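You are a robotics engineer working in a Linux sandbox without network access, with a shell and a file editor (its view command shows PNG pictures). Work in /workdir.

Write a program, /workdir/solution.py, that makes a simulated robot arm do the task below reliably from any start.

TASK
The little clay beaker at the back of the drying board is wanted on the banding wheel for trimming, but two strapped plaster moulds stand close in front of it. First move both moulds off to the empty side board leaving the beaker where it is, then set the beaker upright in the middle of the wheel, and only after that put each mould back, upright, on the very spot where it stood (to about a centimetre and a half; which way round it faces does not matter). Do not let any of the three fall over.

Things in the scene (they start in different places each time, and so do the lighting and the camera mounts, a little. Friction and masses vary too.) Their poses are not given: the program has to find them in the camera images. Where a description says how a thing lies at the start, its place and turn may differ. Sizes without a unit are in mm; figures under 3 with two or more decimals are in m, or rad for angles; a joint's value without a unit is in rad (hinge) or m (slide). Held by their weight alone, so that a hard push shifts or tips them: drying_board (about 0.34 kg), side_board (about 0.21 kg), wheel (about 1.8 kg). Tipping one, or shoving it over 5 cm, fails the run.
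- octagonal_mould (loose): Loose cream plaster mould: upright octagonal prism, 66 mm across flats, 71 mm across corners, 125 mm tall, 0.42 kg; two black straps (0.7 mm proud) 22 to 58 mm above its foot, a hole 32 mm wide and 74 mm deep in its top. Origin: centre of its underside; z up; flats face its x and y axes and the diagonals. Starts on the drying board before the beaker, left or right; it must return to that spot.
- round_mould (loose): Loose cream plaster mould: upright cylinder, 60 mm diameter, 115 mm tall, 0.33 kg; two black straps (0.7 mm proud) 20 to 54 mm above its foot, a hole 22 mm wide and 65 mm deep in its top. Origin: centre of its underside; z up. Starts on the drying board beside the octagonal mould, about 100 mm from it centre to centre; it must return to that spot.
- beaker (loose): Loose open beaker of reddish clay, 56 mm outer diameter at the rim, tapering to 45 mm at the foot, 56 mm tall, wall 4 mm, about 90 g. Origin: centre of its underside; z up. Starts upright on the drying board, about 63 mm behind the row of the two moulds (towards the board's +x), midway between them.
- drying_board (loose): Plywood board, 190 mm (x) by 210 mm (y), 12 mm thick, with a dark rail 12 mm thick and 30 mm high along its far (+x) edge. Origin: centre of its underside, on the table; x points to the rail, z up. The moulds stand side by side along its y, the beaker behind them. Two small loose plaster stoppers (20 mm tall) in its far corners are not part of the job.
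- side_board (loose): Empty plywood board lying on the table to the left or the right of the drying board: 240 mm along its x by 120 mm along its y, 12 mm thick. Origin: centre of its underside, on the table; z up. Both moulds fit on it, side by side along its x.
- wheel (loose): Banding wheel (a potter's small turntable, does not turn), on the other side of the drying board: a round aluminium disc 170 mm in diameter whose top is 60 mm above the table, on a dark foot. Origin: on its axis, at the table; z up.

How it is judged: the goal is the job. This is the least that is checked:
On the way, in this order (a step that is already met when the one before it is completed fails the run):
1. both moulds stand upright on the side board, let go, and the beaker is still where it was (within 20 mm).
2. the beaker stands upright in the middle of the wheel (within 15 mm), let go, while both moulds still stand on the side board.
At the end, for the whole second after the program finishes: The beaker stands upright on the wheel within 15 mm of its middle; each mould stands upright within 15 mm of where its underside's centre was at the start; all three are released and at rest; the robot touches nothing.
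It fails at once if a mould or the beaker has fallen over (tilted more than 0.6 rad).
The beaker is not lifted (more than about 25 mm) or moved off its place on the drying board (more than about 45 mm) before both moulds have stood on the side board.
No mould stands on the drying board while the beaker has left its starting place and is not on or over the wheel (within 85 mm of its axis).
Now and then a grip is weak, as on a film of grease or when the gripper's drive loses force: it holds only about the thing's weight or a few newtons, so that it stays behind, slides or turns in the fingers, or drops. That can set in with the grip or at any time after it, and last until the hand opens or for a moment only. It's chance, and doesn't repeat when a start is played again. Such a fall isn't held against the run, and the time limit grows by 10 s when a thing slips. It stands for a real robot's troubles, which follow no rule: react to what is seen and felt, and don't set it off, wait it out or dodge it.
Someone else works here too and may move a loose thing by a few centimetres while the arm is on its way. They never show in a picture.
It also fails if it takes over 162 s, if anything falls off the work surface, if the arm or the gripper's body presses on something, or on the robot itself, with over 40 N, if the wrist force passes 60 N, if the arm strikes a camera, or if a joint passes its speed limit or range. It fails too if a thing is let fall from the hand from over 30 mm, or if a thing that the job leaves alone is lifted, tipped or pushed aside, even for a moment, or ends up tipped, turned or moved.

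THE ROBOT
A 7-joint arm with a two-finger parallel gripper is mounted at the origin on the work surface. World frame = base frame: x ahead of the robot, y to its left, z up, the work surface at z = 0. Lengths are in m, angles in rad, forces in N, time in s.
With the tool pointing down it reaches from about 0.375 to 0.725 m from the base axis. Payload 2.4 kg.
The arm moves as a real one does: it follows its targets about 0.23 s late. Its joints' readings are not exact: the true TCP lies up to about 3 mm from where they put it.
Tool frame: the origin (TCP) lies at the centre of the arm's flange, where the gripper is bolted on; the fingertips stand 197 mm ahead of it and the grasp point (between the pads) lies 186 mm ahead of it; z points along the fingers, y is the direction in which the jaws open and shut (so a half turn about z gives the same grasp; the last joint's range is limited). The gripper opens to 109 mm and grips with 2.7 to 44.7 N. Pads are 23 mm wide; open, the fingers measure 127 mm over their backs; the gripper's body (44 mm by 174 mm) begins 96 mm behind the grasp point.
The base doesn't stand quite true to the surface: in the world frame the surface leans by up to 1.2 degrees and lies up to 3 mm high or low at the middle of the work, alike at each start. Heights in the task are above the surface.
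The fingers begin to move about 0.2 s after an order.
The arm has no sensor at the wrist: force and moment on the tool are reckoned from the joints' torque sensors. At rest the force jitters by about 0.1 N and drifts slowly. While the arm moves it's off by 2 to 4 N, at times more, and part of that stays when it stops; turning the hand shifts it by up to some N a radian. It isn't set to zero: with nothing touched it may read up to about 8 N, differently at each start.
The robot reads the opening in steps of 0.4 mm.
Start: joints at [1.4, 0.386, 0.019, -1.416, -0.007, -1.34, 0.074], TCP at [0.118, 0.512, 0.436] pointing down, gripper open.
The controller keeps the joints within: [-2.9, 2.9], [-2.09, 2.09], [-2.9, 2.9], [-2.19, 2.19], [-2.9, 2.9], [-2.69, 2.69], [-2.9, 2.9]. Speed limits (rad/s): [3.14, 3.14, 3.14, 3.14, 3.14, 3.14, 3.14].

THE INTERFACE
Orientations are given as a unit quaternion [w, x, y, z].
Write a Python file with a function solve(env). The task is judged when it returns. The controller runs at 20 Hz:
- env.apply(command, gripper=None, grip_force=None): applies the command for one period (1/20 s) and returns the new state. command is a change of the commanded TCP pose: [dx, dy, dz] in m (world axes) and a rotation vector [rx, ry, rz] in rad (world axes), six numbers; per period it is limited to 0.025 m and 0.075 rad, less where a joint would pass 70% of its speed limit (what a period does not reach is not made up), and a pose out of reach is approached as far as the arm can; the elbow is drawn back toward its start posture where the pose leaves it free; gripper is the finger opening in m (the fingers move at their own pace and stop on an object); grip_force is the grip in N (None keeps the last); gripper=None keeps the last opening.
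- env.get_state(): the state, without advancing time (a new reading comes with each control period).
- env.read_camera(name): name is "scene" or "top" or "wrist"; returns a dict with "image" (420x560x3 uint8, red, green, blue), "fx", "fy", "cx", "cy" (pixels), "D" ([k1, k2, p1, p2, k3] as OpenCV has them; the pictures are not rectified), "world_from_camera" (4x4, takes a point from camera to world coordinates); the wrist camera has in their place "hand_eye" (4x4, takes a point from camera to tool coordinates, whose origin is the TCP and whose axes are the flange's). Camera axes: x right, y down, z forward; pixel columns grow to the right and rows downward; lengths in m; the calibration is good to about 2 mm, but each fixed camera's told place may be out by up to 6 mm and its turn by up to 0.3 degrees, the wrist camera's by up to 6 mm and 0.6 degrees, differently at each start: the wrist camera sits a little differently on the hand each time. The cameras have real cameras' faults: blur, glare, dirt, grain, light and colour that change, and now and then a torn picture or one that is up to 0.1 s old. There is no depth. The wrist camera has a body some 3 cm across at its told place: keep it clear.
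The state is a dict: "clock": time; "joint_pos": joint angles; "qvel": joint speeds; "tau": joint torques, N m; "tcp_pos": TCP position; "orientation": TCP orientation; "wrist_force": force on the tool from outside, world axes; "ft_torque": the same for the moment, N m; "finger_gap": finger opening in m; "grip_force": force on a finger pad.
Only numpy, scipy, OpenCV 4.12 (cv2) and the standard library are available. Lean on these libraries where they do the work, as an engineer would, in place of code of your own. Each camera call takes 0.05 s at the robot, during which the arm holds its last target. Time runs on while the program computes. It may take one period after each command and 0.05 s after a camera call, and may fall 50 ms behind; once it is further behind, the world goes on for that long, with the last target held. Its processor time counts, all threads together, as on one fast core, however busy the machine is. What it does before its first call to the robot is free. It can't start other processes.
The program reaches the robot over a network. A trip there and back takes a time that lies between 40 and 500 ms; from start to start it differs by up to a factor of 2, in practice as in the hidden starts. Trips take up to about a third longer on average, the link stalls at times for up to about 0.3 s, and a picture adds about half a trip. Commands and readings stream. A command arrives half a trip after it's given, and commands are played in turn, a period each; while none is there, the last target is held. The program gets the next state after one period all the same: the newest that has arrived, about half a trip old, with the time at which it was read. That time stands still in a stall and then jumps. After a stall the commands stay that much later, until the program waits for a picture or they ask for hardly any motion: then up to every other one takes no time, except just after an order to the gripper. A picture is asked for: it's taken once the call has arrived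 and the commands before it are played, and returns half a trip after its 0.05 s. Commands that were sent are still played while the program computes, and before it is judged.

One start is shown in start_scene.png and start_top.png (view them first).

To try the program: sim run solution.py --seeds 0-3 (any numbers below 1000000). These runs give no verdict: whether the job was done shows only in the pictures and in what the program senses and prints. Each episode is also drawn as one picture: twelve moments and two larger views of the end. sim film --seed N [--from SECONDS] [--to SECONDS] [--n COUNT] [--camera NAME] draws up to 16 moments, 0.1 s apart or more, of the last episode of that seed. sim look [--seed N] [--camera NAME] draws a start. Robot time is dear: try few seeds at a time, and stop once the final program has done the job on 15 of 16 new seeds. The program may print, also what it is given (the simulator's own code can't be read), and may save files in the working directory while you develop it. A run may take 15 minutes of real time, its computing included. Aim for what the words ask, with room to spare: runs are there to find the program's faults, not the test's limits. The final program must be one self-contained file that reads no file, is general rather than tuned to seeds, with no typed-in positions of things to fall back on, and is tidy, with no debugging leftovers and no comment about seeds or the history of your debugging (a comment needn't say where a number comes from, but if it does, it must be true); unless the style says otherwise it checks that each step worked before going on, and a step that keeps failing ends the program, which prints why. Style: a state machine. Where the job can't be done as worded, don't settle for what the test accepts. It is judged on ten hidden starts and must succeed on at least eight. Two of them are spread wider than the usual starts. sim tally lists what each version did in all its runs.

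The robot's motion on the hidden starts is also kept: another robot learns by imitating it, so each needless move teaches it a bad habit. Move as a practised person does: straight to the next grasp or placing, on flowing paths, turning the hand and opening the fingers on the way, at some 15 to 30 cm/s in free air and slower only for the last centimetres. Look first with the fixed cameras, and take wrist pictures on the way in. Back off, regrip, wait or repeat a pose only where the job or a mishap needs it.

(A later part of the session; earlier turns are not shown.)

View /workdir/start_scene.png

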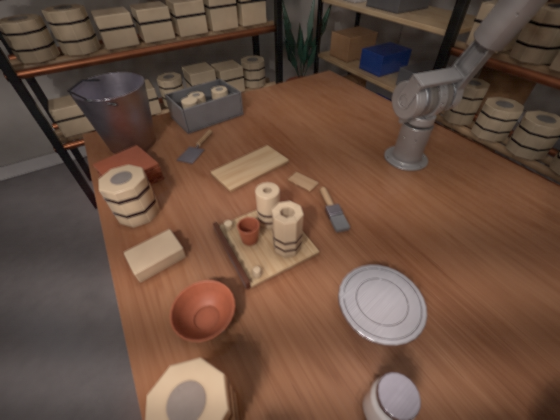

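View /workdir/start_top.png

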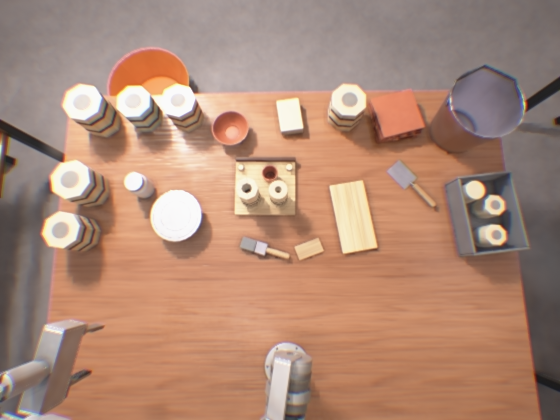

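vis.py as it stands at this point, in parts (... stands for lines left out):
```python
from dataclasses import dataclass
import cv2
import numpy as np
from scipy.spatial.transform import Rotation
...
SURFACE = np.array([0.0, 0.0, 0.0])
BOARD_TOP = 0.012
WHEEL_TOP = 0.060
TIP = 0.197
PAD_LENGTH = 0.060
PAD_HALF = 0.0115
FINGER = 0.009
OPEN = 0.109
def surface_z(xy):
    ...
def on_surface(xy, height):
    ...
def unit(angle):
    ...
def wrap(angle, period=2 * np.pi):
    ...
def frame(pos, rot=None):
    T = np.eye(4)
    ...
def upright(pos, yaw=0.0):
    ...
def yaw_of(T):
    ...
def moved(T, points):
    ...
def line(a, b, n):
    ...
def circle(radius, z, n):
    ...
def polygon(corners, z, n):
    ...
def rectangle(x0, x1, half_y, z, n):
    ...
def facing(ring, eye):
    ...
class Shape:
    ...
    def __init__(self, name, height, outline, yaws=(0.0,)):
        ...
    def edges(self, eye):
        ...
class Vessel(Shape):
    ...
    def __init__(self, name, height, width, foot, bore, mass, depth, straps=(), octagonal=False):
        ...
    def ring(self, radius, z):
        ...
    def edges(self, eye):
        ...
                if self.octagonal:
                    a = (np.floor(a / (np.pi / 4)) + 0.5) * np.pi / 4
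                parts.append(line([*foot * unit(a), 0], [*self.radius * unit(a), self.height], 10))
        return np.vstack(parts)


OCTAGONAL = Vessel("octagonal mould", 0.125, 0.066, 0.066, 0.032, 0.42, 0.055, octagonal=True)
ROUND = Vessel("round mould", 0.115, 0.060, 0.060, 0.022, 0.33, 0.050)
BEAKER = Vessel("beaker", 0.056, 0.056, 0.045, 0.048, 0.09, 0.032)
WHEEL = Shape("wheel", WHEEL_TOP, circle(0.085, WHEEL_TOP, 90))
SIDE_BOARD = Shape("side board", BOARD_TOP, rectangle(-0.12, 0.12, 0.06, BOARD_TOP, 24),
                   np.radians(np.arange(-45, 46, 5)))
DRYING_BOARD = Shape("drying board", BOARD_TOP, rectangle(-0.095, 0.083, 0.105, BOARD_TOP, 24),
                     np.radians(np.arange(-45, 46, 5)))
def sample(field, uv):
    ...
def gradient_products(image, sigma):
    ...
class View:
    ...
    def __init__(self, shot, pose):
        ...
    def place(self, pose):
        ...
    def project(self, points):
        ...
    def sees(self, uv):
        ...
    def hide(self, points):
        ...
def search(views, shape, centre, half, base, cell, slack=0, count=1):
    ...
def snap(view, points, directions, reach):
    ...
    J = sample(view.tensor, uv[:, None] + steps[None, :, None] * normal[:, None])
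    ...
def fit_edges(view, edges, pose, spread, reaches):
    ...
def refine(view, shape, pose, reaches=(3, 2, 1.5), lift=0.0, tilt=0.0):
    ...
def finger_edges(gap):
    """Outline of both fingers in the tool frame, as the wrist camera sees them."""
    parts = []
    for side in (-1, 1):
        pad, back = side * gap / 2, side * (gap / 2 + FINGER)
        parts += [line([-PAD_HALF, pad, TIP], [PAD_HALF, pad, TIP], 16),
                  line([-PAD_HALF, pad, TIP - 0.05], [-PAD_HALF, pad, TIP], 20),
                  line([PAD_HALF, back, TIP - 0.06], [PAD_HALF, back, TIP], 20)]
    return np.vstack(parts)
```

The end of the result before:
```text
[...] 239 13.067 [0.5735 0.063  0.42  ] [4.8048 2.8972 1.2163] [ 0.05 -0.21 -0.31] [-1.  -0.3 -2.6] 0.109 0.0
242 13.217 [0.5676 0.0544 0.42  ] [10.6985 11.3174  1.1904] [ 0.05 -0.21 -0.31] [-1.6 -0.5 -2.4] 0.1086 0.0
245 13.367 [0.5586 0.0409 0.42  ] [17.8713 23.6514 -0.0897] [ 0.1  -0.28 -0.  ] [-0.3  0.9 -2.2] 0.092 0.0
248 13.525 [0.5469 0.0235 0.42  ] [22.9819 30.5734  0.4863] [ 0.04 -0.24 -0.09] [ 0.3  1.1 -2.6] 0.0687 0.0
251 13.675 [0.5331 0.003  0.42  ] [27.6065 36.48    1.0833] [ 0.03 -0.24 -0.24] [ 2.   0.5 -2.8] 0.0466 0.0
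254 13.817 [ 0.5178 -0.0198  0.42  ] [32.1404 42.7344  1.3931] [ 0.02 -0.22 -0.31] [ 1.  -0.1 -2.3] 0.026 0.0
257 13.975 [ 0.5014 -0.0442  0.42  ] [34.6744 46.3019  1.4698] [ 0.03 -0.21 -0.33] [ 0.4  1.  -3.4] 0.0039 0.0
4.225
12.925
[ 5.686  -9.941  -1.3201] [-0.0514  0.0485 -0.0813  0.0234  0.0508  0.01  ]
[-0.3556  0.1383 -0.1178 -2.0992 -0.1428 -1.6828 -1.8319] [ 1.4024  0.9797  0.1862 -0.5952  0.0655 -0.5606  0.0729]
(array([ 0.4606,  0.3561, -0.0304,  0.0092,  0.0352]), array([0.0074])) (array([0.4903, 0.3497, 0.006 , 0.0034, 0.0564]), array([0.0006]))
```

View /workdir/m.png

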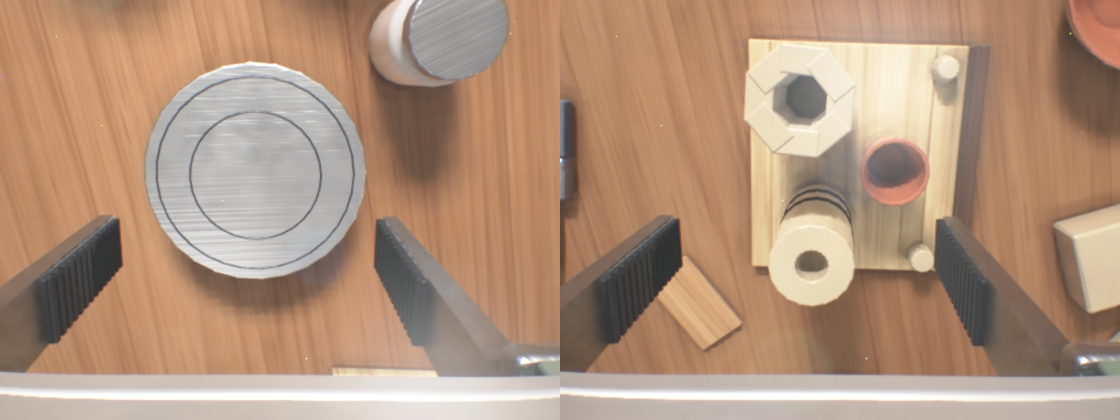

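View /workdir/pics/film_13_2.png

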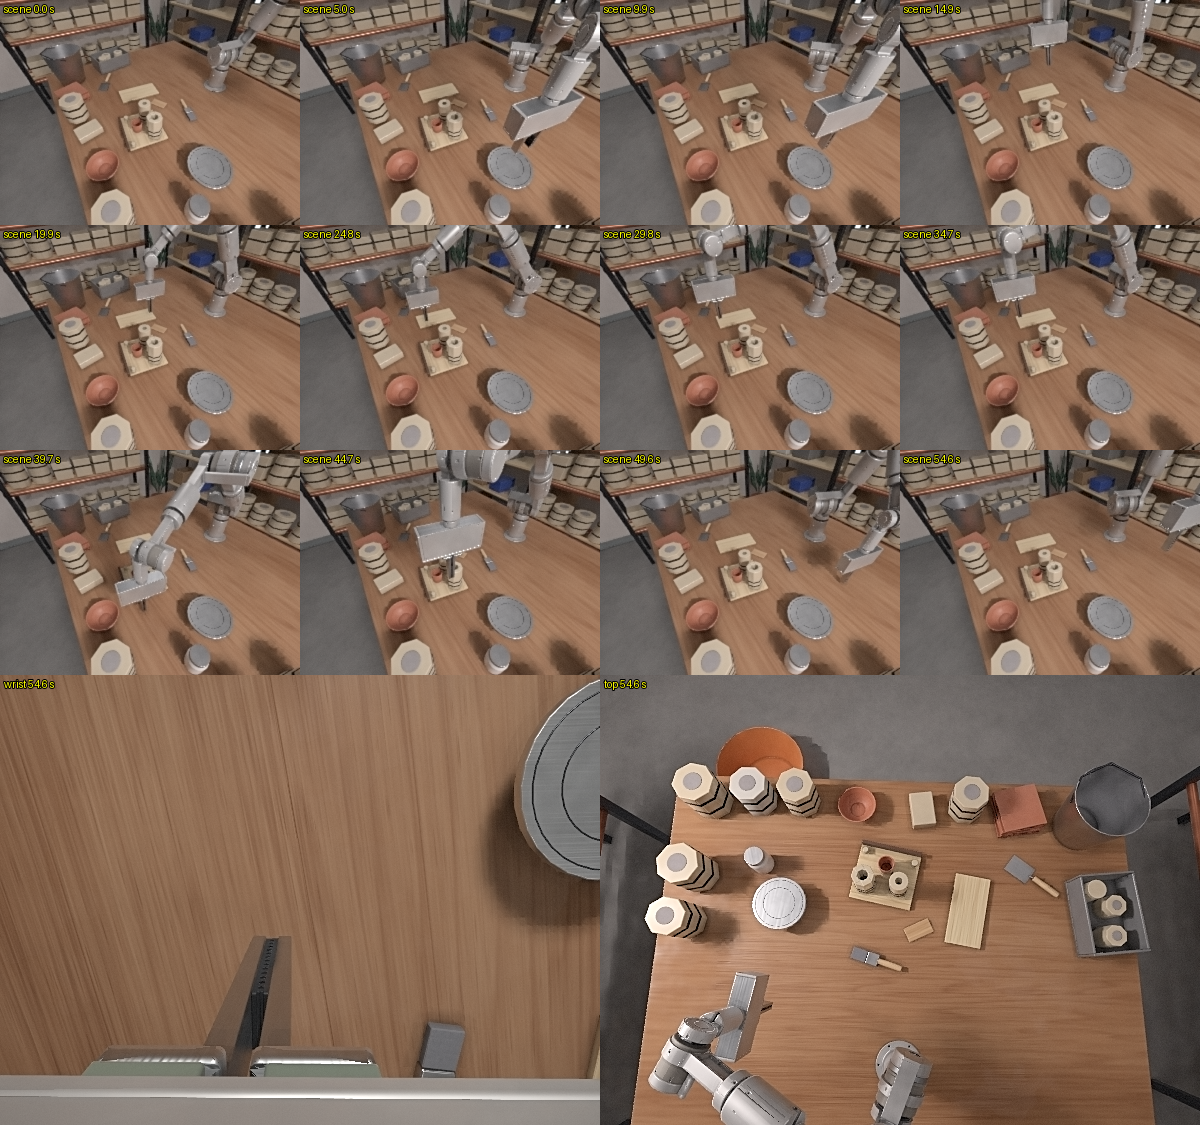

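```bash
cd /workdir; cat > solution.py <<'E'
"""Clear two plaster moulds to the side board, put the beaker on the wheel, put the moulds back.

The fixed cameras find everything once; the wrist camera corrects each grasp and each placing on
the way in. Things are found by fitting their known edges to the pictures. `Job` is the state
machine that runs the five transfers.
"""
import copy
from collections import deque
from dataclasses import dataclass

import cv2
import numpy as np
from scipy.spatial.transform import Rotation

cv2.setNumThreads(1)

# ------------------------------------------------------------------ the cell
PERIOD = 0.05
START_TCP = np.array([0.118, 0.512, 0.436])     # the controller's target at the start
SURFACE = np.array([0.0057, -0.0099, -0.0013])  # z = a + b x + c y, measured by touch
WORK_CENTRE, WORK_HALF = (0.52, 0.0), (0.27, 0.58)  # the arm's reach, searched at the start
BOARD_TOP, WHEEL_TOP, RAIL_TOP = 0.012, 0.060, 0.042
WHEEL_RADIUS = 0.085

TIP = 0.197         # fingertips ahead of the TCP
PAD_HALF = 0.0115
FINGER = 0.009      # thickness of a finger
JAW_ROOM = 0.030    # how much wider than a thing the jaws open
MAX_TWIST = 2.5     # hand's yaw against the arm's heading, within the last joint's range

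SPEED, LIFT_SPEED, ACCEL = 0.28, 0.22, 0.7
TURN_SPEED, TURN_ACCEL = 1.1, 3.0
SLOT = 0.062        # each mould's place along the side board, from its middle
TOLERANCE = 0.009   # a placing farther off than this is done again
MAX_TRIES = 5


# ------------------------------------------------------------------ geometry
def surface_z(xy):
    return SURFACE[0] + SURFACE[1] * xy[0] + SURFACE[2] * xy[1]


def unit(angle):
    return np.array([np.cos(angle), np.sin(angle)])


def wrap(angle, period=2 * np.pi):
    return (angle + period / 2) % period - period / 2


def frame(pos, rot=None):
    T = np.eye(4)
    T[:3, 3] = pos
    if rot is not None:
        T[:3, :3] = rot.as_matrix()
    return T


def rotation(T):
    return Rotation.from_matrix(T[:3, :3])


def standing(xy, base, yaw=0.0):
    """Pose of a thing that stands square, its underside `base` above the surface."""
    lean = Rotation.from_rotvec([SURFACE[2], -SURFACE[1], 0.0])
    return frame([xy[0], xy[1], surface_z(xy) + base], lean * Rotation.from_euler("z", yaw))


def raised(T, dz):
    return frame([0, 0, dz]) @ T


def moved(T, points):
    return np.asarray(points) @ T[:3, :3].T + T[:3, 3]


def yaw_of(T):
    return np.arctan2(T[1, 0], T[0, 0])


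def tilt_of(T):
    return np.arccos(min(abs(T[:3, 2] @ standing((0, 0), 0)[:3, 2]), 1.0))


def apart(A, B):
    return np.linalg.norm(A[:2, 3] - B[:2, 3])


def box(xs, ys, zs):
    return np.array([[x, y, z] for x in xs for y in ys for z in zs])


# ------------------------------------------------------------------ shapes
# A set of edges is an (n, 6) array: points, each with the edge's direction there.
def line(a, b, n):
    a, b = np.array(a, float), np.array(b, float)
    s = (np.arange(n)[:, None] + 0.5) / n
    return np.hstack([a + s * (b - a), np.tile((b - a) / np.linalg.norm(b - a), (n, 1))])


def circle(radius, z, n):
    c, s = unit(np.arange(n) * 2 * np.pi / n)
    return np.column_stack([radius * c, radius * s, np.full(n, z), -s, c, np.zeros(n)])


def polygon(corners, z, n):
    return np.vstack([line([*a, z], [*b, z], n) for a, b in zip(corners, np.roll(corners, -1, 0))])


def rectangle(x0, x1, half_y, z):
    return polygon(np.array([[x0, -half_y], [x1, -half_y], [x1, half_y], [x0, half_y]]), z, 24)


def finger_edges(gap):
    """Outline of both fingers in the tool frame, as the wrist camera sees them."""
    parts = []
    for side in (-1, 1):
        pad, back = side * gap / 2, side * (gap / 2 + FINGER - 0.001)
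        parts += [line([-PAD_HALF, pad, TIP], [PAD_HALF, pad, TIP], 16),
                  line([-PAD_HALF, pad, TIP - 0.05], [-PAD_HALF, pad, TIP], 20),
                  line([PAD_HALF, back, TIP - 0.06], [PAD_HALF, back, TIP], 20)]
    return np.vstack(parts)


class Shape:
    """A thing known by the outline of its top. `yaws` are the turns to try in a search."""

    def __init__(self, name, height, outline, yaws=(0.0,)):
        self.name, self.height, self.outline, self.yaws = name, height, outline, np.array(yaws)

    def edges(self, eye):
        return self.outline


class Vessel(Shape):
    """A mould or the beaker. The fingertips reach `depth` below its top and press with `grip`."""

    def __init__(self, name, height, width, foot, bore, depth, grip, octagonal=False):
        self.width, self.depth, self.grip, self.octagonal = width, depth, grip, octagonal
        self.radius = width / 2 / (np.cos(np.pi / 8) if octagonal else 1.0)
        self.foot_radius = self.radius * foot / width
        outline = np.vstack([self.ring(self.radius, height), circle(bore / 2, height, 24)])
        super().__init__(name, height, outline, np.radians([-15, 0, 15]) if octagonal else (0.0,))

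    def ring(self, radius, z):
        if self.octagonal:
            return polygon(radius * unit((np.arange(8) + 0.5) * np.pi / 4).T, z, 6)
        return circle(radius, z, 48)

    def hull(self):
        return np.vstack([self.ring(self.radius + 0.002, self.height + 0.002),
                          self.ring(self.foot_radius + 0.002, 0.0)])[:, :3]

    def edges(self, eye):
        """The top, and of the foot and the sides what an eye at this place sees."""
        foot = self.ring(self.foot_radius, 0.0)[::2]
        to_eye = eye - foot[:, :3]
        facing = to_eye[:, 0] * foot[:, 4] - to_eye[:, 1] * foot[:, 3]
        parts = [self.outline, foot[facing > 0.12 * np.linalg.norm(to_eye, axis=1)]]
        distance = np.hypot(*eye[:2])
        if distance > 1.6 * self.radius:
            for side in (-1, 1):
                a = np.arctan2(eye[1], eye[0]) + side * np.arccos(self.radius / distance)
                if self.octagonal:
                    a = (np.floor(a / (np.pi / 4)) + 0.5) * np.pi / 4
                parts.append(line([*self.foot_radius * unit(a), 0],
                                  [*self.radius * unit(a), self.height], 8))
        return np.vstack(parts)


OCTAGONAL = Vessel("octagonal mould", 0.125, 0.066, 0.066, 0.032, 0.055, 25.0, octagonal=True)
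ROUND = Vessel("round mould", 0.115, 0.060, 0.060, 0.022, 0.050, 25.0)
BEAKER = Vessel("beaker", 0.056, 0.056, 0.045, 0.048, 0.032, 12.0)
VESSELS = (OCTAGONAL, ROUND, BEAKER)
BOARD_YAWS = np.radians(np.arange(-42, 43, 6))
WHEEL = Shape("wheel", WHEEL_TOP, circle(WHEEL_RADIUS, WHEEL_TOP, 90))
SIDE_BOARD = Shape("side board", BOARD_TOP, rectangle(-0.12, 0.12, 0.06, BOARD_TOP), BOARD_YAWS)
DRYING_BOARD = Shape("drying board", BOARD_TOP, rectangle(-0.095, 0.083, 0.105, BOARD_TOP),
                     BOARD_YAWS)


# ------------------------------------------------------------------ vision
def sample(field, uv):
    uv = uv.astype(np.float32)
    return cv2.remap(field, uv[..., 0], uv[..., 1], cv2.INTER_LINEAR)


def structure_tensor(image, sigma):
    """Products of the gradients (xx, xy, yy), summed over the colour channels."""
    smooth = cv2.GaussianBlur(image, (0, 0), sigma)
    gx = cv2.Sobel(smooth, cv2.CV_32F, 1, 0, scale=1 / 8)
    gy = cv2.Sobel(smooth, cv2.CV_32F, 0, 1, scale=1 / 8)
    return [cv2.transform(g, np.ones((1, 3), np.float32)) for g in (gx * gx, gx * gy, gy * gy)]


class View:
    """An undistorted picture, the pose of its camera and a mask of where the view is clear."""

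    def __init__(self, shot, pose):
        K = np.array([[shot["fx"], 0, shot["cx"]], [0, shot["fy"], shot["cy"]], [0, 0, 1.0]])
        image = cv2.undistort(shot["image"], K, np.asarray(shot["D"], float))
        self.lab = cv2.transform(cv2.cvtColor(image, cv2.COLOR_RGB2Lab).astype(np.float32),
                                 np.diag([1.0, 2.0, 2.0]))
        xx, xy, yy = structure_tensor(self.lab, 1.0)
        self.tensor = cv2.merge([xx, xy, yy])
        self.grain = float(np.sqrt(np.median(xx[::4, ::4] + yy[::4, ::4]))) + 0.3
        self.clear = np.zeros(image.shape[:2], np.uint8)
        self.clear[8:-8, 12:-12] = 1
        self.eye = pose[:3, 3]
        self.P = K @ np.linalg.inv(pose)[:3]

    def project(self, points):
        h = points @ self.P[:, :3].T + self.P[:, 3]
        return h[..., :2] / h[..., 2:]

    def sees(self, uv):
        return sample(self.clear, uv[None])[0] > 0

    def behind(self, bodies):
        """This view without what the given convex bodies hide."""
        view = copy.copy(self)
        view.clear = self.clear.copy()
        for points in bodies:
            if np.all(points @ self.P[2, :3] + self.P[2, 3] > 0.01):
                outline = cv2.convexHull(np.round(self.project(points)).astype(np.int32))
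                cv2.fillConvexPoly(view.clear, outline, 0)
        return view


def search(views, shape, centre, half, base, cell, slack=0, count=1, yaws=None):
    """The best poses within a box for a shape whose underside is `base` above the surface.

    Each picture is warped onto the plane of the shape's top, and its edge directions are
    correlated with the outline's. The cameras may disagree by `slack` cells.
    """
    yaws = shape.yaws if yaws is None else yaws
    m = int(np.ceil(np.linalg.norm(shape.outline[:, :2], axis=1).max() / cell)) + 1
    cells = np.ceil(np.broadcast_to(half, 2) / cell).astype(int) + m
    origin = np.asarray(centre[:2]) - cell * cells
    top = surface_z(origin) + base + shape.height
    plane = np.array([[cell, 0, origin[0]], [0, cell, origin[1]], [*cell * SURFACE[1:], top],
                      [0, 0, 1]])
    size, flags = tuple(2 * cells + 1), cv2.INTER_LINEAR | cv2.WARP_INVERSE_MAP
    fields = []
    for view in views:
        flat = cv2.warpPerspective(view.lab, view.P @ plane, size, flags=flags,
                                   borderMode=cv2.BORDER_REPLICATE)
        clear = cv2.warpPerspective(view.clear, view.P @ plane, size, flags=flags)
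        xx, xy, yy = structure_tensor(flat, 0.8)
        strength = np.sqrt(xx + yy) + 1e-3
        gain = clear / (strength * (strength + 3 * view.grain))
        fields.append(cv2.merge([(xx - yy) * gain, 2 * xy * gain]))
    window = (2 * slack + 1,) * 2
    scores = []
    for yaw in yaws:
        turn = Rotation.from_euler("z", yaw)
        at = np.round(turn.apply(shape.outline[:, :3]) / cell).astype(int) + m
        along = turn.apply(shape.outline[:, 3:])
        kernel = np.zeros((2 * m + 1, 2 * m + 1, 2), np.float32)
        np.add.at(kernel, (at[:, 1], at[:, 0]), -unit(2 * np.arctan2(along[:, 1], along[:, 0])).T)
        total = sum(cv2.dilate(cv2.matchTemplate(field, kernel, cv2.TM_CCORR), np.ones(window))
                    for field in fields)
        scores.append(cv2.blur(total, window))
    scores = np.array(scores)
    best, found = scores.max(0), []
    for _ in range(count):
        i, j = cv2.minMaxLoc(best)[3]
        found.append(standing(origin + cell * (np.array([i, j]) + m), base,
                              yaws[scores[:, j, i].argmax()]))
        cv2.circle(best, (i, j), int(0.012 / cell), -1e9, -1)
    return found


def snap(view, edges, pose, reach):
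    """Looks across each edge for the best one in the picture, up to `reach` pixels away."""
    points = moved(pose, edges[:, :3])
    uv = view.project(points)
    along = view.project(points + 1e-4 * edges[:, 3:] @ pose[:3, :3].T) - uv
    normal = np.column_stack([-along[:, 1], along[:, 0]])
    normal /= np.linalg.norm(normal, axis=1, keepdims=True) + 1e-12
    steps = np.arange(-reach - 0.5, reach + 0.75, 0.5)
    J = sample(view.tensor, uv[:, None] + steps[None, :, None] * normal[:, None])
    nx, ny = normal[:, :1], normal[:, 1:]
    across = J[..., 0] * nx * nx + 2 * J[..., 1] * nx * ny + J[..., 2] * ny * ny
    g = np.sqrt(np.maximum(across, 0))
    left, mid, right = g[:, :-2], g[:, 1:-1], g[:, 2:]
    aligned = (across > 0.7 * (J[..., 0] + J[..., 2]))[:, 1:-1]
    merit = mid / (mid + 4 * view.grain) * ((mid >= left) & (mid > right) & aligned)
    row, k = np.arange(len(uv)), np.argmax(merit * np.exp(-0.5 * (steps[1:-1] / reach) ** 2), 1)
    a, b, c = left[row, k], mid[row, k], right[row, k]
    offset = steps[k + 1] + 0.25 * np.clip((a - c) / np.minimum(a - 2 * b + c, -1e-6), -1, 1)
    return points, uv, normal, offset, merit[row, k] * view.sees(uv)


@dataclass
class Fit:
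    pose: np.ndarray
    support: float  # 0 to 1: how much of the edges the picture bears out


def best_of(fits):
    return max(fits, key=lambda fit: fit.support)


def fit_edges(view, edges, start, spread, reaches):
    """Moves a pose until its edges lie on the picture's, by reweighted least squares.

    `spread` is how far its shift and its turn (six numbers, world axes) are expected to change.
    """
    spread, pose, total = np.asarray(spread, float), start, np.zeros(6)
    for reach in reaches:
        points, uv, normal, offset, merit = snap(view, edges, pose, reach)
        shift = np.stack([np.sum((view.project(points + 1e-5 * axis) - uv) * normal, 1)
                          for axis in np.eye(3)], 1) / 1e-5
        A = np.hstack([shift, np.cross(points - pose[:3, 3], shift)]) * spread
        step = np.zeros(6)
        for scale in (reach, reach / 2, max(reach / 4, 0.7)):
            w = merit / (1 + ((offset - A @ step) / scale) ** 2) ** 2
            step = np.linalg.solve(A.T @ (A * w[:, None]) + np.eye(6), A.T @ (w * offset) - total)
        total += step
        change = total * spread
        pose = frame(start[:3, 3] + change[:3], Rotation.from_rotvec(change[3:]) * rotation(start))
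    _, uv, _, offset, merit = snap(view, edges, pose, 3)
    support = np.sum(merit * np.exp(-0.5 * (offset / 1.2) ** 2))
    return Fit(pose, support / max(view.sees(uv).sum(), 0.35 * len(edges)))


def refine(view, shape, pose, reaches, lift=0.0, tilt=0.0):
    edges = shape.edges(moved(np.linalg.inv(pose), view.eye))
    turn = 0.2 if len(shape.yaws) > 1 else 0.0
    return fit_edges(view, edges, pose, [0.02, 0.02, lift, tilt, tilt, turn], reaches)


def refine_far(views, shape, pose):
    """Fits a shape in each fixed camera and takes the mean of those that see it."""
    fits = [refine(view, shape, pose, (3, 2, 1.5)) for view in views]
    good = [fit for fit in fits if fit.support >= 0.4 * best_of(fits).support]
    position = np.mean([fit.pose[:3, 3] for fit in good], 0)
    return Fit(frame(position, Rotation.concatenate([rotation(fit.pose) for fit in good]).mean()),
               np.mean([fit.support for fit in fits]))


NEAR = (8, 5, 3, 2)  # snapping ranges for wrist pictures, in pixels
SEEN = 0.22          # least support for a fit to be believed


class Cameras:
    def __init__(self, env, arm):
        self.env, self.arm, self.hand_eye = env, arm, None

    def fixed(self):
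        shots = [self.env.read_camera(name) for name in ("top", "scene")]
        return [View(shot, shot["world_from_camera"]) for shot in shots]

    def calibrate_wrist(self):
        """Corrects the wrist camera's told mounting by where it sees the fingers."""
        shot = self.env.read_camera("wrist")
        view, edges = View(shot, shot["hand_eye"]), finger_edges(self.arm.gap)
        starts = box((-0.005, 0, 0.005), (-0.005, 0, 0.005), (0,))
        fit = best_of(fit_edges(view, edges, frame(start), [0.004] * 3 + [0.004] * 3, NEAR)
                      for start in starts)
        self.hand_eye = np.linalg.inv(fit.pose) @ shot["hand_eye"]
        return fit.support > 0.35

    def wrist(self):
        """A wrist view, with the gripper masked, and the tool pose at which it was taken."""
        shot = self.env.read_camera("wrist")
        self.arm.state = self.env.get_state()
        tool, half = self.arm.pose, self.arm.gap / 2
        parts = [box((-0.013, 0.013), (side * (half - 0.001), side * (half + FINGER + 0.001)),
                     (0.09, TIP + 0.001)) for side in (-1, 1)]
        parts.append(box((-0.023, 0.023), (-0.087, 0.087), (0.05, 0.096)))
        view = View(shot, tool @ self.hand_eye)
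        return view.behind([moved(tool, part) for part in parts]), tool


# ------------------------------------------------------------------ motion
def profile(distance, speed, accel):
    """The share of a smooth rest-to-rest move that is done after each period."""
    distance = max(abs(distance), 1e-6)
    speed = min(speed, np.sqrt(distance * accel))
    velocity = np.ones(3)
    for duration in (distance / speed, speed / accel):
        velocity = np.convolve(velocity, np.ones(max(1, int(round(duration / PERIOD)))))
    return np.cumsum(velocity) / velocity.sum()


def timed(share, start, count):
    """A profile laid into `count` periods, beginning at period `start`."""
    return np.interp(np.arange(count) - start, np.arange(len(share)), share, left=0.0)


def stretched(share, count):
    return np.interp(np.linspace(0, len(share), count + 1)[1:], np.arange(len(share) + 1),
                     np.r_[0, share])


def bowed(a, b, bow, share):
    """Points along a parabola from a to b whose middle lies `bow` to the left."""
    left = np.array([a[1] - b[1], b[0] - a[0]]) / (np.linalg.norm(b - a) + 1e-9)
    return a + np.outer(share, b - a) + np.outer(4 * share * (1 - share) * bow, left)


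class Arm:
    """Streams targets to the robot and keeps track of the pose last commanded."""

    def __init__(self, env):
        self.env, self.state = env, env.get_state()
        self.target = frame(START_TCP, rotation(self.pose))
        self.sent = deque(maxlen=12)
        self.forces = deque(maxlen=14)

    @property
    def pose(self):
        turn = Rotation.from_quat(self.state["orientation"], scalar_first=True)
        return frame(self.state["tcp_pos"], turn)

    @property
    def gap(self):
        return self.state["finger_gap"]

    def step(self, target=None, **gripper):
        target = self.target if target is None else target
        command = np.r_[target[:3, 3] - self.target[:3, 3],
                        (rotation(target) * rotation(self.target).inv()).as_rotvec()]
        self.state = self.env.apply(command, **gripper)
        self.target = target.copy()
        self.sent.append(command)
        self.forces.append(self.state["wrist_force"][2])

    def follow(self, path, stop=None):
        """Plays a path. Returns False if `stop` cut it short."""
        for target in path:
            self.step(target)
            if stop and stop():
                return False
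        return True

    def wait(self, seconds, until=None):
        """Holds still. Returns True as soon as `until` is met."""
        return not self.follow([None] * int(round(seconds / PERIOD)), until)

    def resync(self):
        """After standing still, makes up for whatever part of the commands was not reached."""
        if len(self.sent) == self.sent.maxlen and np.abs(self.sent).max() < 1e-4:
            if np.linalg.norm(self.pose[:3, 3] - self.target[:3, 3]) > 0.003:
                self.target = self.pose

    def brake(self):
        """Runs out of the present motion smoothly."""
        for share in (0.75, 0.5, 0.25):
            step = share * self.sent[-1][:3] if share == 0.75 else step * share / (share + 0.25)
            self.step(frame(step) @ self.target)

    def poses(self, goal, xy, z, turned):
        turn = (rotation(goal) * rotation(self.target).inv()).as_rotvec()
        # The wrist cannot pass the heading opposite to the arm's, so it turns the other way.
        twist = [wrap(yaw_of(T) - np.arctan2(T[1, 3], T[0, 3])) for T in (self.target, goal)]
        swing = wrap(np.arctan2(goal[1, 3], goal[0, 3]) - np.arctan2(*self.target[1::-1, 3]))
        yaw = twist[1] - twist[0] + swing
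        spin = Rotation.from_rotvec([0, 0, yaw])
        rest = (rotation(goal) * (spin * rotation(self.target)).inv()).as_rotvec()
        return [frame([*p, h], Rotation.from_rotvec(s * rest) * Rotation.from_rotvec([0, 0, s * yaw])
                      * rotation(self.target)) for p, h, s in zip(xy, z, turned)]

    def sideways(self, goal, speed=SPEED):
        """Profile of the level move and the turn to `goal`, paced by the slower of the two."""
        angle = (rotation(goal) * rotation(self.target).inv()).magnitude()
        return max(profile(apart(goal, self.target), speed, ACCEL),
                   profile(angle, TURN_SPEED, TURN_ACCEL), key=len)

    def arc(self, goal, cruise, leave, enter, bow=0.0):
        """Up to `cruise`, across and down to `goal`, run together into one curve.

        The way across begins as the TCP passes height `leave` and ends as it passes `enter`.
        """
        start, length = self.target[:3, 3], apart(goal, self.target)
        across = self.sideways(goal)
        up = profile(cruise - start[2], LIFT_SPEED, ACCEL)
        down = profile(cruise - goal[2, 3], LIFT_SPEED, ACCEL)
        begin = 0
        if cruise > start[2]:
            begin = max(0, np.searchsorted(start[2] + up * (cruise - start[2]), leave)
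                        - np.searchsorted(across * length, 0.003))
        else:
            up = stretched(up, max(len(up), len(across)))
        arrive = begin + np.searchsorted(across * length, length - 0.003)
        sink = arrive - np.searchsorted(down * (cruise - goal[2, 3]), cruise - enter)
        sink = max(sink, len(up) - 4 if cruise > start[2] else 0, 0)
        count = max(len(up), begin + len(across), sink + len(down))
        share = timed(across, begin, count)
        z = (start[2] + (cruise - start[2]) * timed(up, 0, count)
             + (goal[2, 3] - cruise) * timed(down, sink, count))
        return self.poses(goal, bowed(start[:2], goal[:2, 3], bow, share), z, share)

    def descent(self, goal, lined_up, slow):
        """Down to `goal`: over it after the first `lined_up`, and gently for the last `slow`."""
        start = self.target[:3, 3]
        drop = start[2] - goal[2, 3]
        slow = min(slow, abs(drop))
        across, fast = self.sideways(goal), profile(drop - slow, 0.16, ACCEL)
        gentle = profile(slow, 0.025, 0.2)
        length = apart(goal, self.target)
        begin = max(0, np.searchsorted(across * length, length - 0.002)
                    - np.searchsorted(fast * (drop - slow), lined_up))
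        ease = begin + max(0, len(fast) - 6)
        count = max(len(across), begin + len(fast), ease + len(gentle))
        share = timed(across, 0, count)
        z = start[2] - (drop - slow) * timed(fast, begin, count) - slow * timed(gentle, ease, count)
        return self.poses(goal, bowed(start[:2], goal[:2, 3], 0.0, share), z, share)

    def push(self):
        """How much harder something pushes up on the hand than a moment ago."""
        forces = np.array(self.forces)
        return forces[-2:].min() - np.median(forces[:-5]) if len(forces) > 8 else 0.0


# ------------------------------------------------------------------ the job
class Failure(Exception):
    pass


@dataclass
class Transfer:
    thing: Vessel
    onto: Shape
    slot: float = 0.0
    tries: int = 0


class Job:
    """The state machine. Each state is a method that returns the next, or None at the end."""

    def __init__(self, env):
        self.arm = Arm(env)
        self.cameras = Cameras(env, self.arm)
        self.at = {}         # where each thing is believed to be
        self.surveyed = {}   # where the fixed cameras saw it at the start
        self.first_seen = {}  # where the wrist camera saw it before it was touched
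        self.plan = deque()
        self.in_hand = None  # pose of the held thing in the tool frame
        self.final_checks = 0

    def run(self):
        state = self.survey
        while state:
            state = state()

    def report(self, text):
        print(f"{self.arm.state['clock']:6.1f} s  {text}")

    @property
    def move(self):
        return self.plan[0]

    @property
    def thing(self):
        return self.plan[0].thing

    def retry(self, why, state):
        self.report(f"{self.thing.name}: {why}")
        self.move.tries += 1
        if self.move.tries >= MAX_TRIES:
            raise Failure(f"the {self.thing.name} did not get to the {self.move.onto.name}: {why}")
        return state

    # ---- what is where
    def base_at(self, xy):
        """Height above the surface of whatever a thing would stand on here."""
        if np.linalg.norm(xy - self.at[WHEEL][:2, 3]) < WHEEL_RADIUS:
            return WHEEL_TOP
        for board, half in ((SIDE_BOARD, (0.12, 0.06)), (DRYING_BOARD, (0.095, 0.105))):
            if np.all(np.abs(moved(np.linalg.inv(self.at[board]), [*xy, 0])[:2]) < half):
                return BOARD_TOP
        return 0.0

    def others(self):
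        return [vessel for vessel in VESSELS if vessel is not self.thing]

    def hulls(self, vessels):
        return [moved(self.at[vessel], vessel.hull()) for vessel in vessels]

    def obstacles(self):
        """Upright cylinders (x, y, radius, top) that stand for everything but the thing moved."""
        rows = [[*self.at[v][:2, 3], v.radius, self.at[v][2, 3] + v.height] for v in self.others()]
        rows.append([*self.at[WHEEL][:2, 3], WHEEL_RADIUS, self.at[WHEEL][2, 3] + WHEEL_TOP])
        rail = moved(self.at[DRYING_BOARD], box((0.089,), np.linspace(-0.1, 0.1, 21), (RAIL_TOP,)))
        return np.array(rows + [[x, y, 0.006, z] for x, y, z in rail])

    def ceiling(self, xy, margin):
        """The highest top within `margin` of any of these points."""
        obstacles = self.obstacles()
        gaps = np.linalg.norm(np.atleast_2d(xy)[:, None] - obstacles[:, :2], axis=2).min(0)
        return obstacles[gaps - obstacles[:, 2] < margin, 3].max(initial=0.0)

    def home(self, mould):
        """Where a mould stood at the start, even if somebody moved it before it was grasped."""
        shifts = {v: self.first_seen[v] - self.surveyed[v][:2, 3] for v in self.first_seen}
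        camera_error = self.camera_error()
        if mould in shifts and np.linalg.norm(shifts[mould] - camera_error) < 0.006:
            return self.first_seen[mould]
        return self.surveyed[mould][:2, 3] + camera_error

    def camera_error(self):
        """What must be added to a place seen by the fixed cameras, going by the wrist camera."""
        shifts = [self.first_seen[v] - self.surveyed[v][:2, 3] for v in self.first_seen]
        shifts = [shift for shift in shifts if np.linalg.norm(shift) < 0.013]
        return np.median(shifts, 0) if shifts else np.zeros(2)

    def destination(self, move):
        if move.onto is DRYING_BOARD:
            xy = self.home(move.thing)
        else:
            xy = moved(self.at[move.onto], [move.slot, 0, 0])[:2]
        return standing(xy, move.onto.height)

    def arrived(self, move):
        pose = self.at[move.thing]
        limit = 0.02 if move.onto is SIDE_BOARD else TOLERANCE
        return apart(pose, self.destination(move)) < limit and tilt_of(pose) < 0.1

    def settled(self, pose):
        """A fitted pose of a standing thing, put square on its support unless it clearly leans."""
        if tilt_of(pose) > 0.1:
            return pose
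        return standing(pose[:2, 3], self.base_at(pose[:2, 3]), yaw_of(pose))

    # ---- how to hold the hand
    def hand_yaw(self, place, choices, also_at=None):
        """The yaw that gives the open fingers room round the thing for the least turning."""
        thing = self.thing
        obstacles = self.obstacles()
        tips = place[2, 3] + thing.height - thing.depth
        obstacles = obstacles[obstacles[:, 3] > tips - 0.005]
        beside = np.linalg.norm(obstacles[:, :2] - place[:2, 3], axis=1) > obstacles[:, 2]
        obstacles = obstacles[beside]
        inner = (thing.width + JAW_ROOM) / 2
        fingers = box((-PAD_HALF, 0, PAD_HALF), (-inner - FINGER, -inner, inner, inner + FINGER), (0,))
        headings = [np.arctan2(T[1, 3], T[0, 3]) for T in (place, also_at) if T is not None]

        def cost(yaw):
            xy = moved(standing(place[:2, 3], 0, yaw), fingers)[:, :2]
            room = np.linalg.norm(xy[:, None] - obstacles[:, :2], axis=2) - obstacles[:, 2]
            twists = [abs(wrap(yaw - heading)) for heading in headings]
            return (abs(wrap(yaw - yaw_of(self.arm.target))) + 0.3 * max(twists)
                    + 150 * max(0.0, 0.022 - room.min(initial=1.0)) + 100 * (twists[0] > MAX_TWIST))

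        return min(choices, key=cost)

    def grasp_pose(self, keep_yaw=False):
        thing, pose = self.thing, self.at[self.thing]
        present = yaw_of(self.arm.target)
        if thing.octagonal:
            choices = yaw_of(pose) + np.arange(8) * np.pi / 4
        else:
            choices = present + np.radians(np.arange(0, 360, 5))
        if keep_yaw:
            yaw = min(choices, key=lambda choice: abs(wrap(choice - present)))
        else:
            yaw = self.hand_yaw(pose, choices, self.destination(self.move))
        turn = Rotation.from_euler("xz", [np.pi, yaw - yaw_of(pose)])
        return pose @ frame([0, 0, thing.height - thing.depth + TIP], turn)

    def placing_pose(self, yaw):
        """The tool pose with about this yaw that stands the held thing on its destination."""
        place = self.destination(self.move)
        tool = place @ np.linalg.inv(self.in_hand)
        return place @ frame([0, 0, 0], Rotation.from_euler("z", yaw - yaw_of(tool))) \
            @ np.linalg.inv(self.in_hand)

    def lost_grip(self):
        return self.arm.gap < self.thing.width - 0.012

    # ---- looking
    def find_far(self, views, shape, centre, half, base, avoid=()):
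        cell, slack = (0.002, 2) if shape in VESSELS else (0.005, 1)
        starts = search(views, shape, centre, half, base, cell, slack, count=3)
        fits = [refine_far(views, shape, start) for start in starts]
        return best_of([fit for fit in fits if all(apart(fit.pose, T) > 0.045 for T in avoid)]
                       or [Fit(starts[0], 0.0)])

    def find_near(self, view, shape, half):
        """Fits a shape in a wrist view, near where it was last seen."""
        last = self.at[shape]
        cell = 0.002 if shape in VESSELS else 0.003
        yaws = yaw_of(last) + np.radians([-12, -6, 0, 6, 12]) if shape is SIDE_BOARD else None
        base = last[2, 3] - surface_z(last[:2, 3])
        centre = moved(last, [0, 0, shape.height])
        starts = search([view], shape, centre, half, base, cell, count=3, yaws=yaws)
        lift = 0.01 if shape in VESSELS else 0.003
        fits = [refine(view, shape, start, NEAR, lift) for start in starts + [last]]
        if shape in VESSELS:
            fits = [fit for fit in fits
                    if all(apart(fit.pose, self.at[v]) > 0.04 for v in self.others())]
        return best_of(fits or [Fit(last, 0.0)])

    def find_in_hand(self, view, tool):
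        """Fits the held thing, which may have slid or swung in the fingers."""
        thing = self.thing
        fit = refine(view, thing, tool @ self.in_hand, NEAR, 0.01, 0.03)
        if fit.support < 0.4:
            starts = [tool @ frame([0, 0, slide]) @ self.in_hand
                      for slide in np.arange(0.0, thing.depth, 0.007)]
            fit = best_of([fit] + [refine(view, thing, start, (16, 12) + NEAR, 0.01, 0.15)
                                   for start in starts])
        return fit

    # ---- states
    def survey(self):
        """Finds everything with the fixed cameras and lays out the transfers."""
        for _ in range(MAX_TRIES):
            calibrated = self.cameras.calibrate_wrist()
            views = self.cameras.fixed()
            fits = {shape: self.find_far(views, shape, WORK_CENTRE, WORK_HALF, 0.0)
                    for shape in (DRYING_BOARD, SIDE_BOARD, WHEEL)}
            taken = []
            for vessel in (BEAKER, OCTAGONAL, ROUND):
                fits[vessel] = self.find_far(views, vessel, fits[DRYING_BOARD].pose[:2, 3], 0.11,
                                             BOARD_TOP, taken)
                taken.append(fits[vessel].pose)
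            missing = [shape.name for shape, fit in fits.items() if fit.support < SEEN]
            if calibrated and not missing:
                break
        else:
            raise Failure("could not make out the " + ", ".join(missing or ["fingers"]))
        self.surveyed = {shape: fit.pose for shape, fit in fits.items()}
        self.at = dict(self.surveyed)
        # The mould nearer the side board leaves first and returns last, so neither passes the other.
        near, far = sorted((OCTAGONAL, ROUND), key=lambda m: apart(self.at[m], self.at[SIDE_BOARD]))
        slot = min((-SLOT, SLOT),
                   key=lambda x: apart(self.at[SIDE_BOARD] @ frame([x, 0, 0]), self.at[far]))
        self.plan.extend([Transfer(near, SIDE_BOARD, -slot), Transfer(far, SIDE_BOARD, slot),
                          Transfer(BEAKER, WHEEL),
                          Transfer(far, DRYING_BOARD), Transfer(near, DRYING_BOARD)])
        return self.approach

    def approach(self):
        """Brings the open hand to just above the thing."""
        arm, thing = self.arm, self.thing
        grasp = self.grasp_pose()
        here, there = arm.target[:2, 3], grasp[:2, 3]
        top = self.at[thing][2, 3] + thing.height
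        look = max(top, self.ceiling(there, 0.10)) + TIP + 0.022
        leave = max(self.ceiling(here, 0.07), top * (apart(arm.target, grasp) < 0.1)) + TIP + 0.010
        cruise = max(look, self.ceiling(np.linspace(here, there, 20), 0.09) + TIP + 0.01) + 0.025
        if apart(arm.target, grasp) < 0.06:
            cruise = max(look, leave)
        path = arm.arc(raised(grasp, look - grasp[2, 3]), cruise, leave, min(look + 0.012, cruise))
        clear = next((i for i, T in enumerate(path) if T[2, 3] >= leave), 0)
        arm.follow(path[:clear])
        arm.step(path[clear], gripper=thing.width + JAW_ROOM, grip_force=thing.grip)
        arm.follow(path[clear + 1:])
        return self.aim

    def aim(self):
        """Takes a wrist picture on the way in and corrects the grasp by it."""
        arm, thing = self.arm, self.thing
        view, _ = self.cameras.wrist()
        fit = self.find_near(view, thing, 0.06)
        if fit.support < 0.3:
            view, _ = self.cameras.wrist()
            fit = best_of([fit, self.find_near(view, thing, 0.11)])
        if self.move.tries:
            leaning = refine(view, thing, fit.pose, (12,) + NEAR, 0.01, 0.15)
            fit = leaning if leaning.support > 1.1 * fit.support else fit
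        if fit.support < SEEN:
            return self.retry("not seen under the hand", self.recover)
        self.at[thing] = self.settled(fit.pose)
        self.first_seen.setdefault(thing, fit.pose[:2, 3])
        if self.move.tries and self.arrived(self.move):
            return self.advance
        if apart(self.grasp_pose(keep_yaw=True), arm.target) > 0.02:
            return self.retry("it is not where it was", self.approach)
        return self.grasp

    def grasp(self):
        """Goes down round the thing and closes the fingers on it."""
        arm, thing = self.arm, self.thing
        goal = self.grasp_pose(keep_yaw=True)
        lined_up = arm.target[2, 3] - goal[2, 3] - thing.depth - 0.005
        if not arm.follow(arm.descent(goal, lined_up, 0.0), lambda: arm.push() > 9):
            arm.follow([raised(arm.target, dz) for dz in (0.015, 0.03, 0.04)])
            return self.retry("the fingers met something on the way down", self.approach)
        arm.step(gripper=0.0, grip_force=thing.grip)
        gripped = arm.wait(1.5, lambda: arm.state["grip_force"] > 0.6 * thing.grip
                           and arm.gap < thing.width + 0.007)
        if not gripped or self.lost_grip():
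            self.let_go()
            return self.retry("no firm grip", self.approach)
        self.in_hand = np.linalg.inv(arm.pose) @ self.at[thing]
        self.in_hand[1, 3] = 0.0
        return self.carry

    def carry(self):
        """Lifts the thing and takes it to just above its destination."""
        arm, thing = self.arm, self.thing
        place = self.destination(self.move)
        yaw = self.hand_yaw(place, yaw_of(arm.target) + np.radians(np.arange(0, 360, 5)))
        goal = self.placing_pose(yaw)
        hang = goal[2, 3] - place[2, 3]
        bow, route = self.route(arm.target[:2, 3], goal[:2, 3])
        floor = max(self.at[thing][2, 3], place[2, 3], self.ceiling(route, thing.radius + 0.004))
        leave = arm.target[2, 3] + thing.depth
        cruise = max(leave + 0.02, floor + hang + 0.035)
        look = goal[2, 3] + 0.025
        enter = max(look + 0.008, self.ceiling(place[:2, 3], thing.radius + 0.004) + hang + 0.01)
        path = arm.arc(raised(goal, look - goal[2, 3]), cruise, leave, min(enter, cruise), bow)
        if not arm.follow(path, self.lost_grip):
            arm.brake()
            return self.retry("it slipped out of the fingers", self.recover)
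        return self.line_up

    def route(self, a, b):
        """The least bow with which the carried thing passes the other two at a safe distance."""
        share = np.linspace(0, 1, 40)
        best = None
        for bow in sorted(np.arange(-0.08, 0.081, 0.01), key=abs):
            points = bowed(a, b, bow, share)
            lack = 0.0
            for vessel in self.others():
                gaps = np.linalg.norm(points - self.at[vessel][:2, 3], axis=1)
                wanted = min(self.thing.radius + vessel.radius + 0.022, gaps[0], gaps[-1])
                lack = max(lack, wanted - gaps.min() - 0.003)
            if best is None or lack < best[0] - 1e-4:
                best = lack, bow, points
        return best[1:]

    def line_up(self):
        """Checks in one wrist picture how the thing sits in the hand and where its support is."""
        thing, onto = self.thing, self.move.onto
        for _ in range(3):
            view, tool = self.cameras.wrist()
            if self.lost_grip():
                return self.retry("it slipped out of the fingers", self.recover)
            held = self.find_in_hand(view, tool)
            if held.support >= SEEN:
                seen = np.linalg.inv(tool) @ held.pose
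                top = [0, 0, thing.height]
                slid = np.linalg.norm(moved(seen, top) - moved(self.in_hand, top))
                if slid > 0.005 or seen[:3, 2] @ self.in_hand[:3, 2] < np.cos(0.06):
                    self.report(f"{thing.name}: shifted {slid * 1000:.0f} mm in the fingers")
                    self.in_hand = seen
            if onto is DRYING_BOARD:
                return self.set_down
            view = view.behind(self.hulls(self.others()) + [moved(tool @ self.in_hand, thing.hull())])
            fit = self.find_near(view, onto, 0.06)
            if fit.support >= SEEN:
                shift = apart(fit.pose, self.at[onto])
                self.at[onto] = standing(fit.pose[:2, 3], 0.0, yaw_of(fit.pose))
                if shift > 0.014:
                    self.report(f"the {onto.name} is {shift * 1000:.0f} mm from where it was")
                return self.set_down
        fit = self.find_far(self.cameras.fixed(), onto, self.at[onto][:2, 3], 0.08, 0.0)
        if fit.support >= SEEN:
            self.at[onto] = standing(fit.pose[:2, 3] + self.camera_error(), 0.0, yaw_of(fit.pose))
        return self.set_down

    def set_down(self):
        """Lowers the thing until its support is felt."""
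        arm = self.arm
        goal = self.placing_pose(yaw_of(arm.target))

        def touching():
            near = arm.pose[2, 3] < goal[2, 3] + 0.002
            return arm.push() > (3 if near else 8) or self.lost_grip()

        path = arm.descent(raised(goal, -0.001), 0.012, 0.008)
        path += [path[-1]] * 7 + [raised(path[-1], -dz) for dz in np.arange(1, 25) * 0.0005]
        felt = not arm.follow(path, touching)
        if self.lost_grip():
            return self.retry("it slipped out of the fingers", self.recover)
        arm.step(raised(arm.target, max(0.0, arm.pose[2, 3] - arm.target[2, 3] - 0.0005)))
        if not felt:
            self.report(f"{self.thing.name}: lowered all the way without feeling its support")
        return self.release

    def let_go(self):
        opening = self.thing.width + JAW_ROOM
        self.arm.step(gripper=opening)
        return self.arm.wait(1.5, lambda: self.arm.gap > opening - 0.018)

    def release(self):
        """Opens the fingers and sees whether the thing stands where it should."""
        thing = self.thing
        if not self.let_go():
            return self.retry("the fingers do not open", self.release)
        self.at[thing] = self.arm.pose @ self.in_hand
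        for _ in range(2):
            view, tool = self.cameras.wrist()
            fit = self.find_in_hand(view, tool)
            if fit.support >= SEEN:
                top = moved(fit.pose, [0, 0, thing.height])
                self.at[thing] = self.settled(fit.pose if tilt_of(fit.pose) > 0.1 else
                                              standing(top[:2], 0.0, yaw_of(fit.pose)))
                break
        if fit.support < SEEN or not self.arrived(self.move):
            return self.retry("not seen standing at its place", self.approach)
        return self.advance

    def advance(self):
        error = apart(self.at[self.thing], self.destination(self.move))
        self.report(f"{self.thing.name} stands on the {self.move.onto.name}, "
                    f"{error * 1000:.1f} mm from its place")
        if len(self.plan) == 1:
            return self.finish
        self.plan.popleft()
        return self.approach

    def withdraw(self, height):
        """Straight up until the fingertips are at least at this height."""
        arm = self.arm
        rise = height + TIP - arm.target[2, 3]
        if rise > 0.002:
            start = arm.target
            arm.follow([raised(start, s * rise) for s in profile(rise, LIFT_SPEED, ACCEL)])

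    def recover(self):
        """Looks with all cameras for a thing that fell or is not where it should be."""
        arm, thing = self.arm, self.thing
        arm.step(gripper=thing.width + JAW_ROOM)
        self.withdraw(0.21)
        arm.wait(0.2)
        views = self.cameras.fixed()
        close, tool = self.cameras.wrist()
        taken = [self.at[vessel] for vessel in self.others()]
        fits = []
        for base in (BOARD_TOP / 2, WHEEL_TOP):
            for start in search([close], thing, tool[:2, 3], 0.15, base, 0.002, count=2):
                fits.append(refine(close, thing, start, (12,) + NEAR, 0.01, 0.1))
            fits.append(self.find_far(views, thing, tool[:2, 3], 0.25, base, taken))
        fit = best_of([fit for fit in fits if all(apart(fit.pose, T) > 0.04 for T in taken)]
                      or [Fit(tool, 0.0)])
        if fit.support < SEEN:
            return self.retry("cannot be found standing anywhere near", self.recover)
        self.at[thing] = self.settled(fit.pose)
        return self.approach

    def finish(self):
        """Takes the hand away and checks the whole result with the fixed cameras."""
        self.withdraw(self.at[self.thing][2, 3] + self.thing.height + 0.05)
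        self.arm.wait(0.2)
        self.report("done")
        return None


def solve(env):
    try:
        Job(env).run()
    except Failure as failure:
        print("Stopped:", failure)
E
cat > dev.py <<'E'
import pickle,os,sys,time,traceback
exec(open('/workdir/solution.py').read())
_solve=solve
LOG=[]
class W:
    def __init__(s,e): s.e=e
    def apply(s,c,**k):
        r=s.e.apply(c,**k); LOG.append(('a',np.array(c),k,r,JOB[0].arm.target.copy())); return r
    def get_state(s): return s.e.get_state()
    def read_camera(s,n):
        r=s.e.read_camera(n); LOG.append(('c',n,r,s.e.get_state())); return r
JOB=[None]
def wrapm(name):
    f=getattr(Job,name)
    def g(self,*a,**k):
        JOB[0]=self
        if name.startswith('find'):
            t=time.process_time(); r=f(self,*a,**k)
            sh=self.thing if name=='find_in_hand' else a[1]
            ref=(a[1]@self.in_hand if name=='find_in_hand' else self.at.get(sh,r.pose))
            LOG.append(('f',name,sh.name,r.pose,r.support,self.cameras.hand_eye,ref))
            if VERB: print('      %s %s sup %.2f at %s d %s tilt %.1f dyaw %.0f cpu %.2f v %.2f'%(name,sh.name,r.support,np.round(r.pose[:3,3]*1000),np.round((r.pose[:3,3]-ref[:3,3])*1000,1),np.degrees(tilt_of(r.pose)),np.degrees(wrap(yaw_of(r.pose)-yaw_of(ref),np.pi/4)),time.process_time()-t,np.abs(self.arm.state['qvel']).max()))
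            return r
        LOG.append(('s',name,self.arm.state['clock'])); return f(self,*a,**k)
    g.__name__=name; setattr(Job,name,g)
VERB=os.path.exists('/workdir/VERB')
for n in 'survey approach aim grasp carry line_up set_down release recover finish find_far find_near find_in_hand'.split(): wrapm(n)
def solve(env):
    try: _solve(W(env))
    except Exception: traceback.print_exc(file=sys.stdout)
    finally:
        os.makedirs('/workdir/logs',exist_ok=True)
        tag='%08d'%(int(LOG[2][2]['world_from_camera'][0,3]*1e8)%10**8)
        print('log',tag); pickle.dump(LOG,open('/workdir/logs/%s.pkl'%tag,'wb'))
E
touch VERB; sim run dev.py --seeds 2
```

```text
seed 2: ran (44.57 s, 0.42 s of it while the program computed)
  peaks (forces smoothed over 0.04 s; joint_speed as a share of its limit): {'wrist_N': 14.96, 'joint_speed': 0.38}; upsets: ['side_board was moved 19 mm at 7.0 s']
  printed:
          find_far drying board sup 0.48 at [617.  60.  -0.] d [0. 0. 0.] tilt 0.0 dyaw 0 cpu 0.20 v 0.00
          find_far side board sup 0.68 at [ 480. -207.    1.] d [0. 0. 0.] tilt 0.0 dyaw 0 cpu 0.20 v 0.00
          find_far wheel sup 0.70 at [501. 395.   0.] d [0. 0. 0.] tilt 0.0 dyaw 0 cpu 0.04 v 0.00
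          find_far beaker sup 0.45 at [636.  56.  11.] d [0. 0. 0.] tilt 0.0 dyaw 0 cpu 0.03 v 0.00
          find_far octagonal mould sup 0.52 at [579. 129.  12.] d [0. 0. 0.] tilt 0.0 dyaw 0 cpu 0.04 v 0.00
          find_far round mould sup 0.56 at [565.  19.  12.] d [0. 0. 0.] tilt 0.0 dyaw 0 cpu 0.03 v 0.00
          find_near round mould sup 0.53 at [565.   8.   1.] d [  0.3 -11.4 -11.3] tilt 0.0 dyaw 0 cpu 0.02 v 0.08
          find_in_hand round mould sup 0.41 at [ 424. -193.   50.] d [ 0.7 -0.6  0.9] tilt 1.8 dyaw -0 cpu 0.03 v 0.20
          find_near side board sup 0.75 at [ 490. -231.   -7.] d [ 10.7 -23.5  -8.6] tilt 0.0 dyaw 0 cpu 0.02 v 0.20
       7.6 s  the side board is 26 mm from where it was
          find_in_hand round mould sup 0.37 at [ 429. -221.    9.] d [-1.  -1.1 -2.9] tilt 1.2 dyaw -0 cpu 0.02 v 0.01
       9.4 s  round mould stands on the side board, 2.2 mm from its place
          find_near octagonal mould sup 0.46 at [578. 126.   5.] d [-0.8 -2.9 -7. ] tilt 0.0 dyaw 1 cpu 0.02 v 0.09
          find_in_hand octagonal mould sup 0.43 at [ 545. -245.   47.] d [-2.  -7.6 -1.6] tilt 1.4 dyaw -1 cpu 0.04 v 0.16
      15.5 s  octagonal mould: shifted 5 mm in the fingers
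          find_near side board sup 0.78 at [ 494. -232.    1.] d [ 3.7 -1.1  0. ] tilt 0.0 dyaw -0 cpu 0.02 v 0.16
          find_in_hand octagonal mould sup 0.45 at [ 556. -242.   10.] d [ 1.5  2.9 -0.1] tilt 0.9 dyaw -0 cpu 0.04 v 0.01
      17.5 s  octagonal mould stands on the side board, 4.3 mm from its place
          find_near beaker sup 0.46 at [633.  54.  -1.] d [ -2.3  -1.6 -12.2] tilt 0.0 dyaw 0 cpu 0.02 v 0.16
          find_in_hand beaker sup 0.49 at [501. 390.  89.] d [-1.8  0.1 -1.7] tilt 0.3 dyaw 0 cpu 0.00 v 0.08
          find_near wheel sup 0.51 at [494. 397.  -7.] d [-6.9  2.  -7.4] tilt 0.0 dyaw 0 cpu 0.01 v 0.08
          find_in_hand beaker sup 0.48 at [492. 396.  56.] d [-1.9 -0.9 -3.5] tilt 0.4 dyaw -0 cpu 0.00 v 0.01
      24.9 s  beaker stands on the wheel, 2.2 mm from its place
          find_near octagonal mould sup 0.42 at [ 558. -243.    4.] d [-0.5 -2.7 -8.4] tilt 0.0 dyaw 1 cpu 0.02 v 0.08
          find_in_hand octagonal mould sup 0.47 at [576. 117.  45.] d [-2.5 -0.3 -3.5] tilt 0.9 dyaw -0 cpu 0.00 v 0.15
          find_in_hand octagonal mould sup 0.42 at [576. 124.   9.] d [-2.5 -0.8 -1.2] tilt 1.1 dyaw 0 cpu 0.00 v 0.01
      33.9 s  octagonal mould stands on the drying board, 1.4 mm from its place
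          find_near round mould sup 0.53 at [ 427. -221.    1.] d [ -4.1  -2.3 -13.2] tilt 0.0 dyaw 0 cpu 0.01 v 0.13
          find_in_hand round mould sup 0.38 at [562.  12.  41.] d [ 1.1  1.  -4.1] tilt 1.1 dyaw -0 cpu 0.04 v 0.11
      39.9 s  round mould: shifted 6 mm in the fingers
          find_in_hand round mould sup 0.40 at [565.  15.   6.] d [ 1.2 -0.8 -1.1] tilt 0.4 dyaw -0 cpu 0.03 v 0.01
      42.2 s  round mould stands on the drying board, 2.1 mm from its place
      43.2 s  done
    log 32101248
seed 2 drawn, picture: /workdir/pics/film_14_2.png
1 run
```

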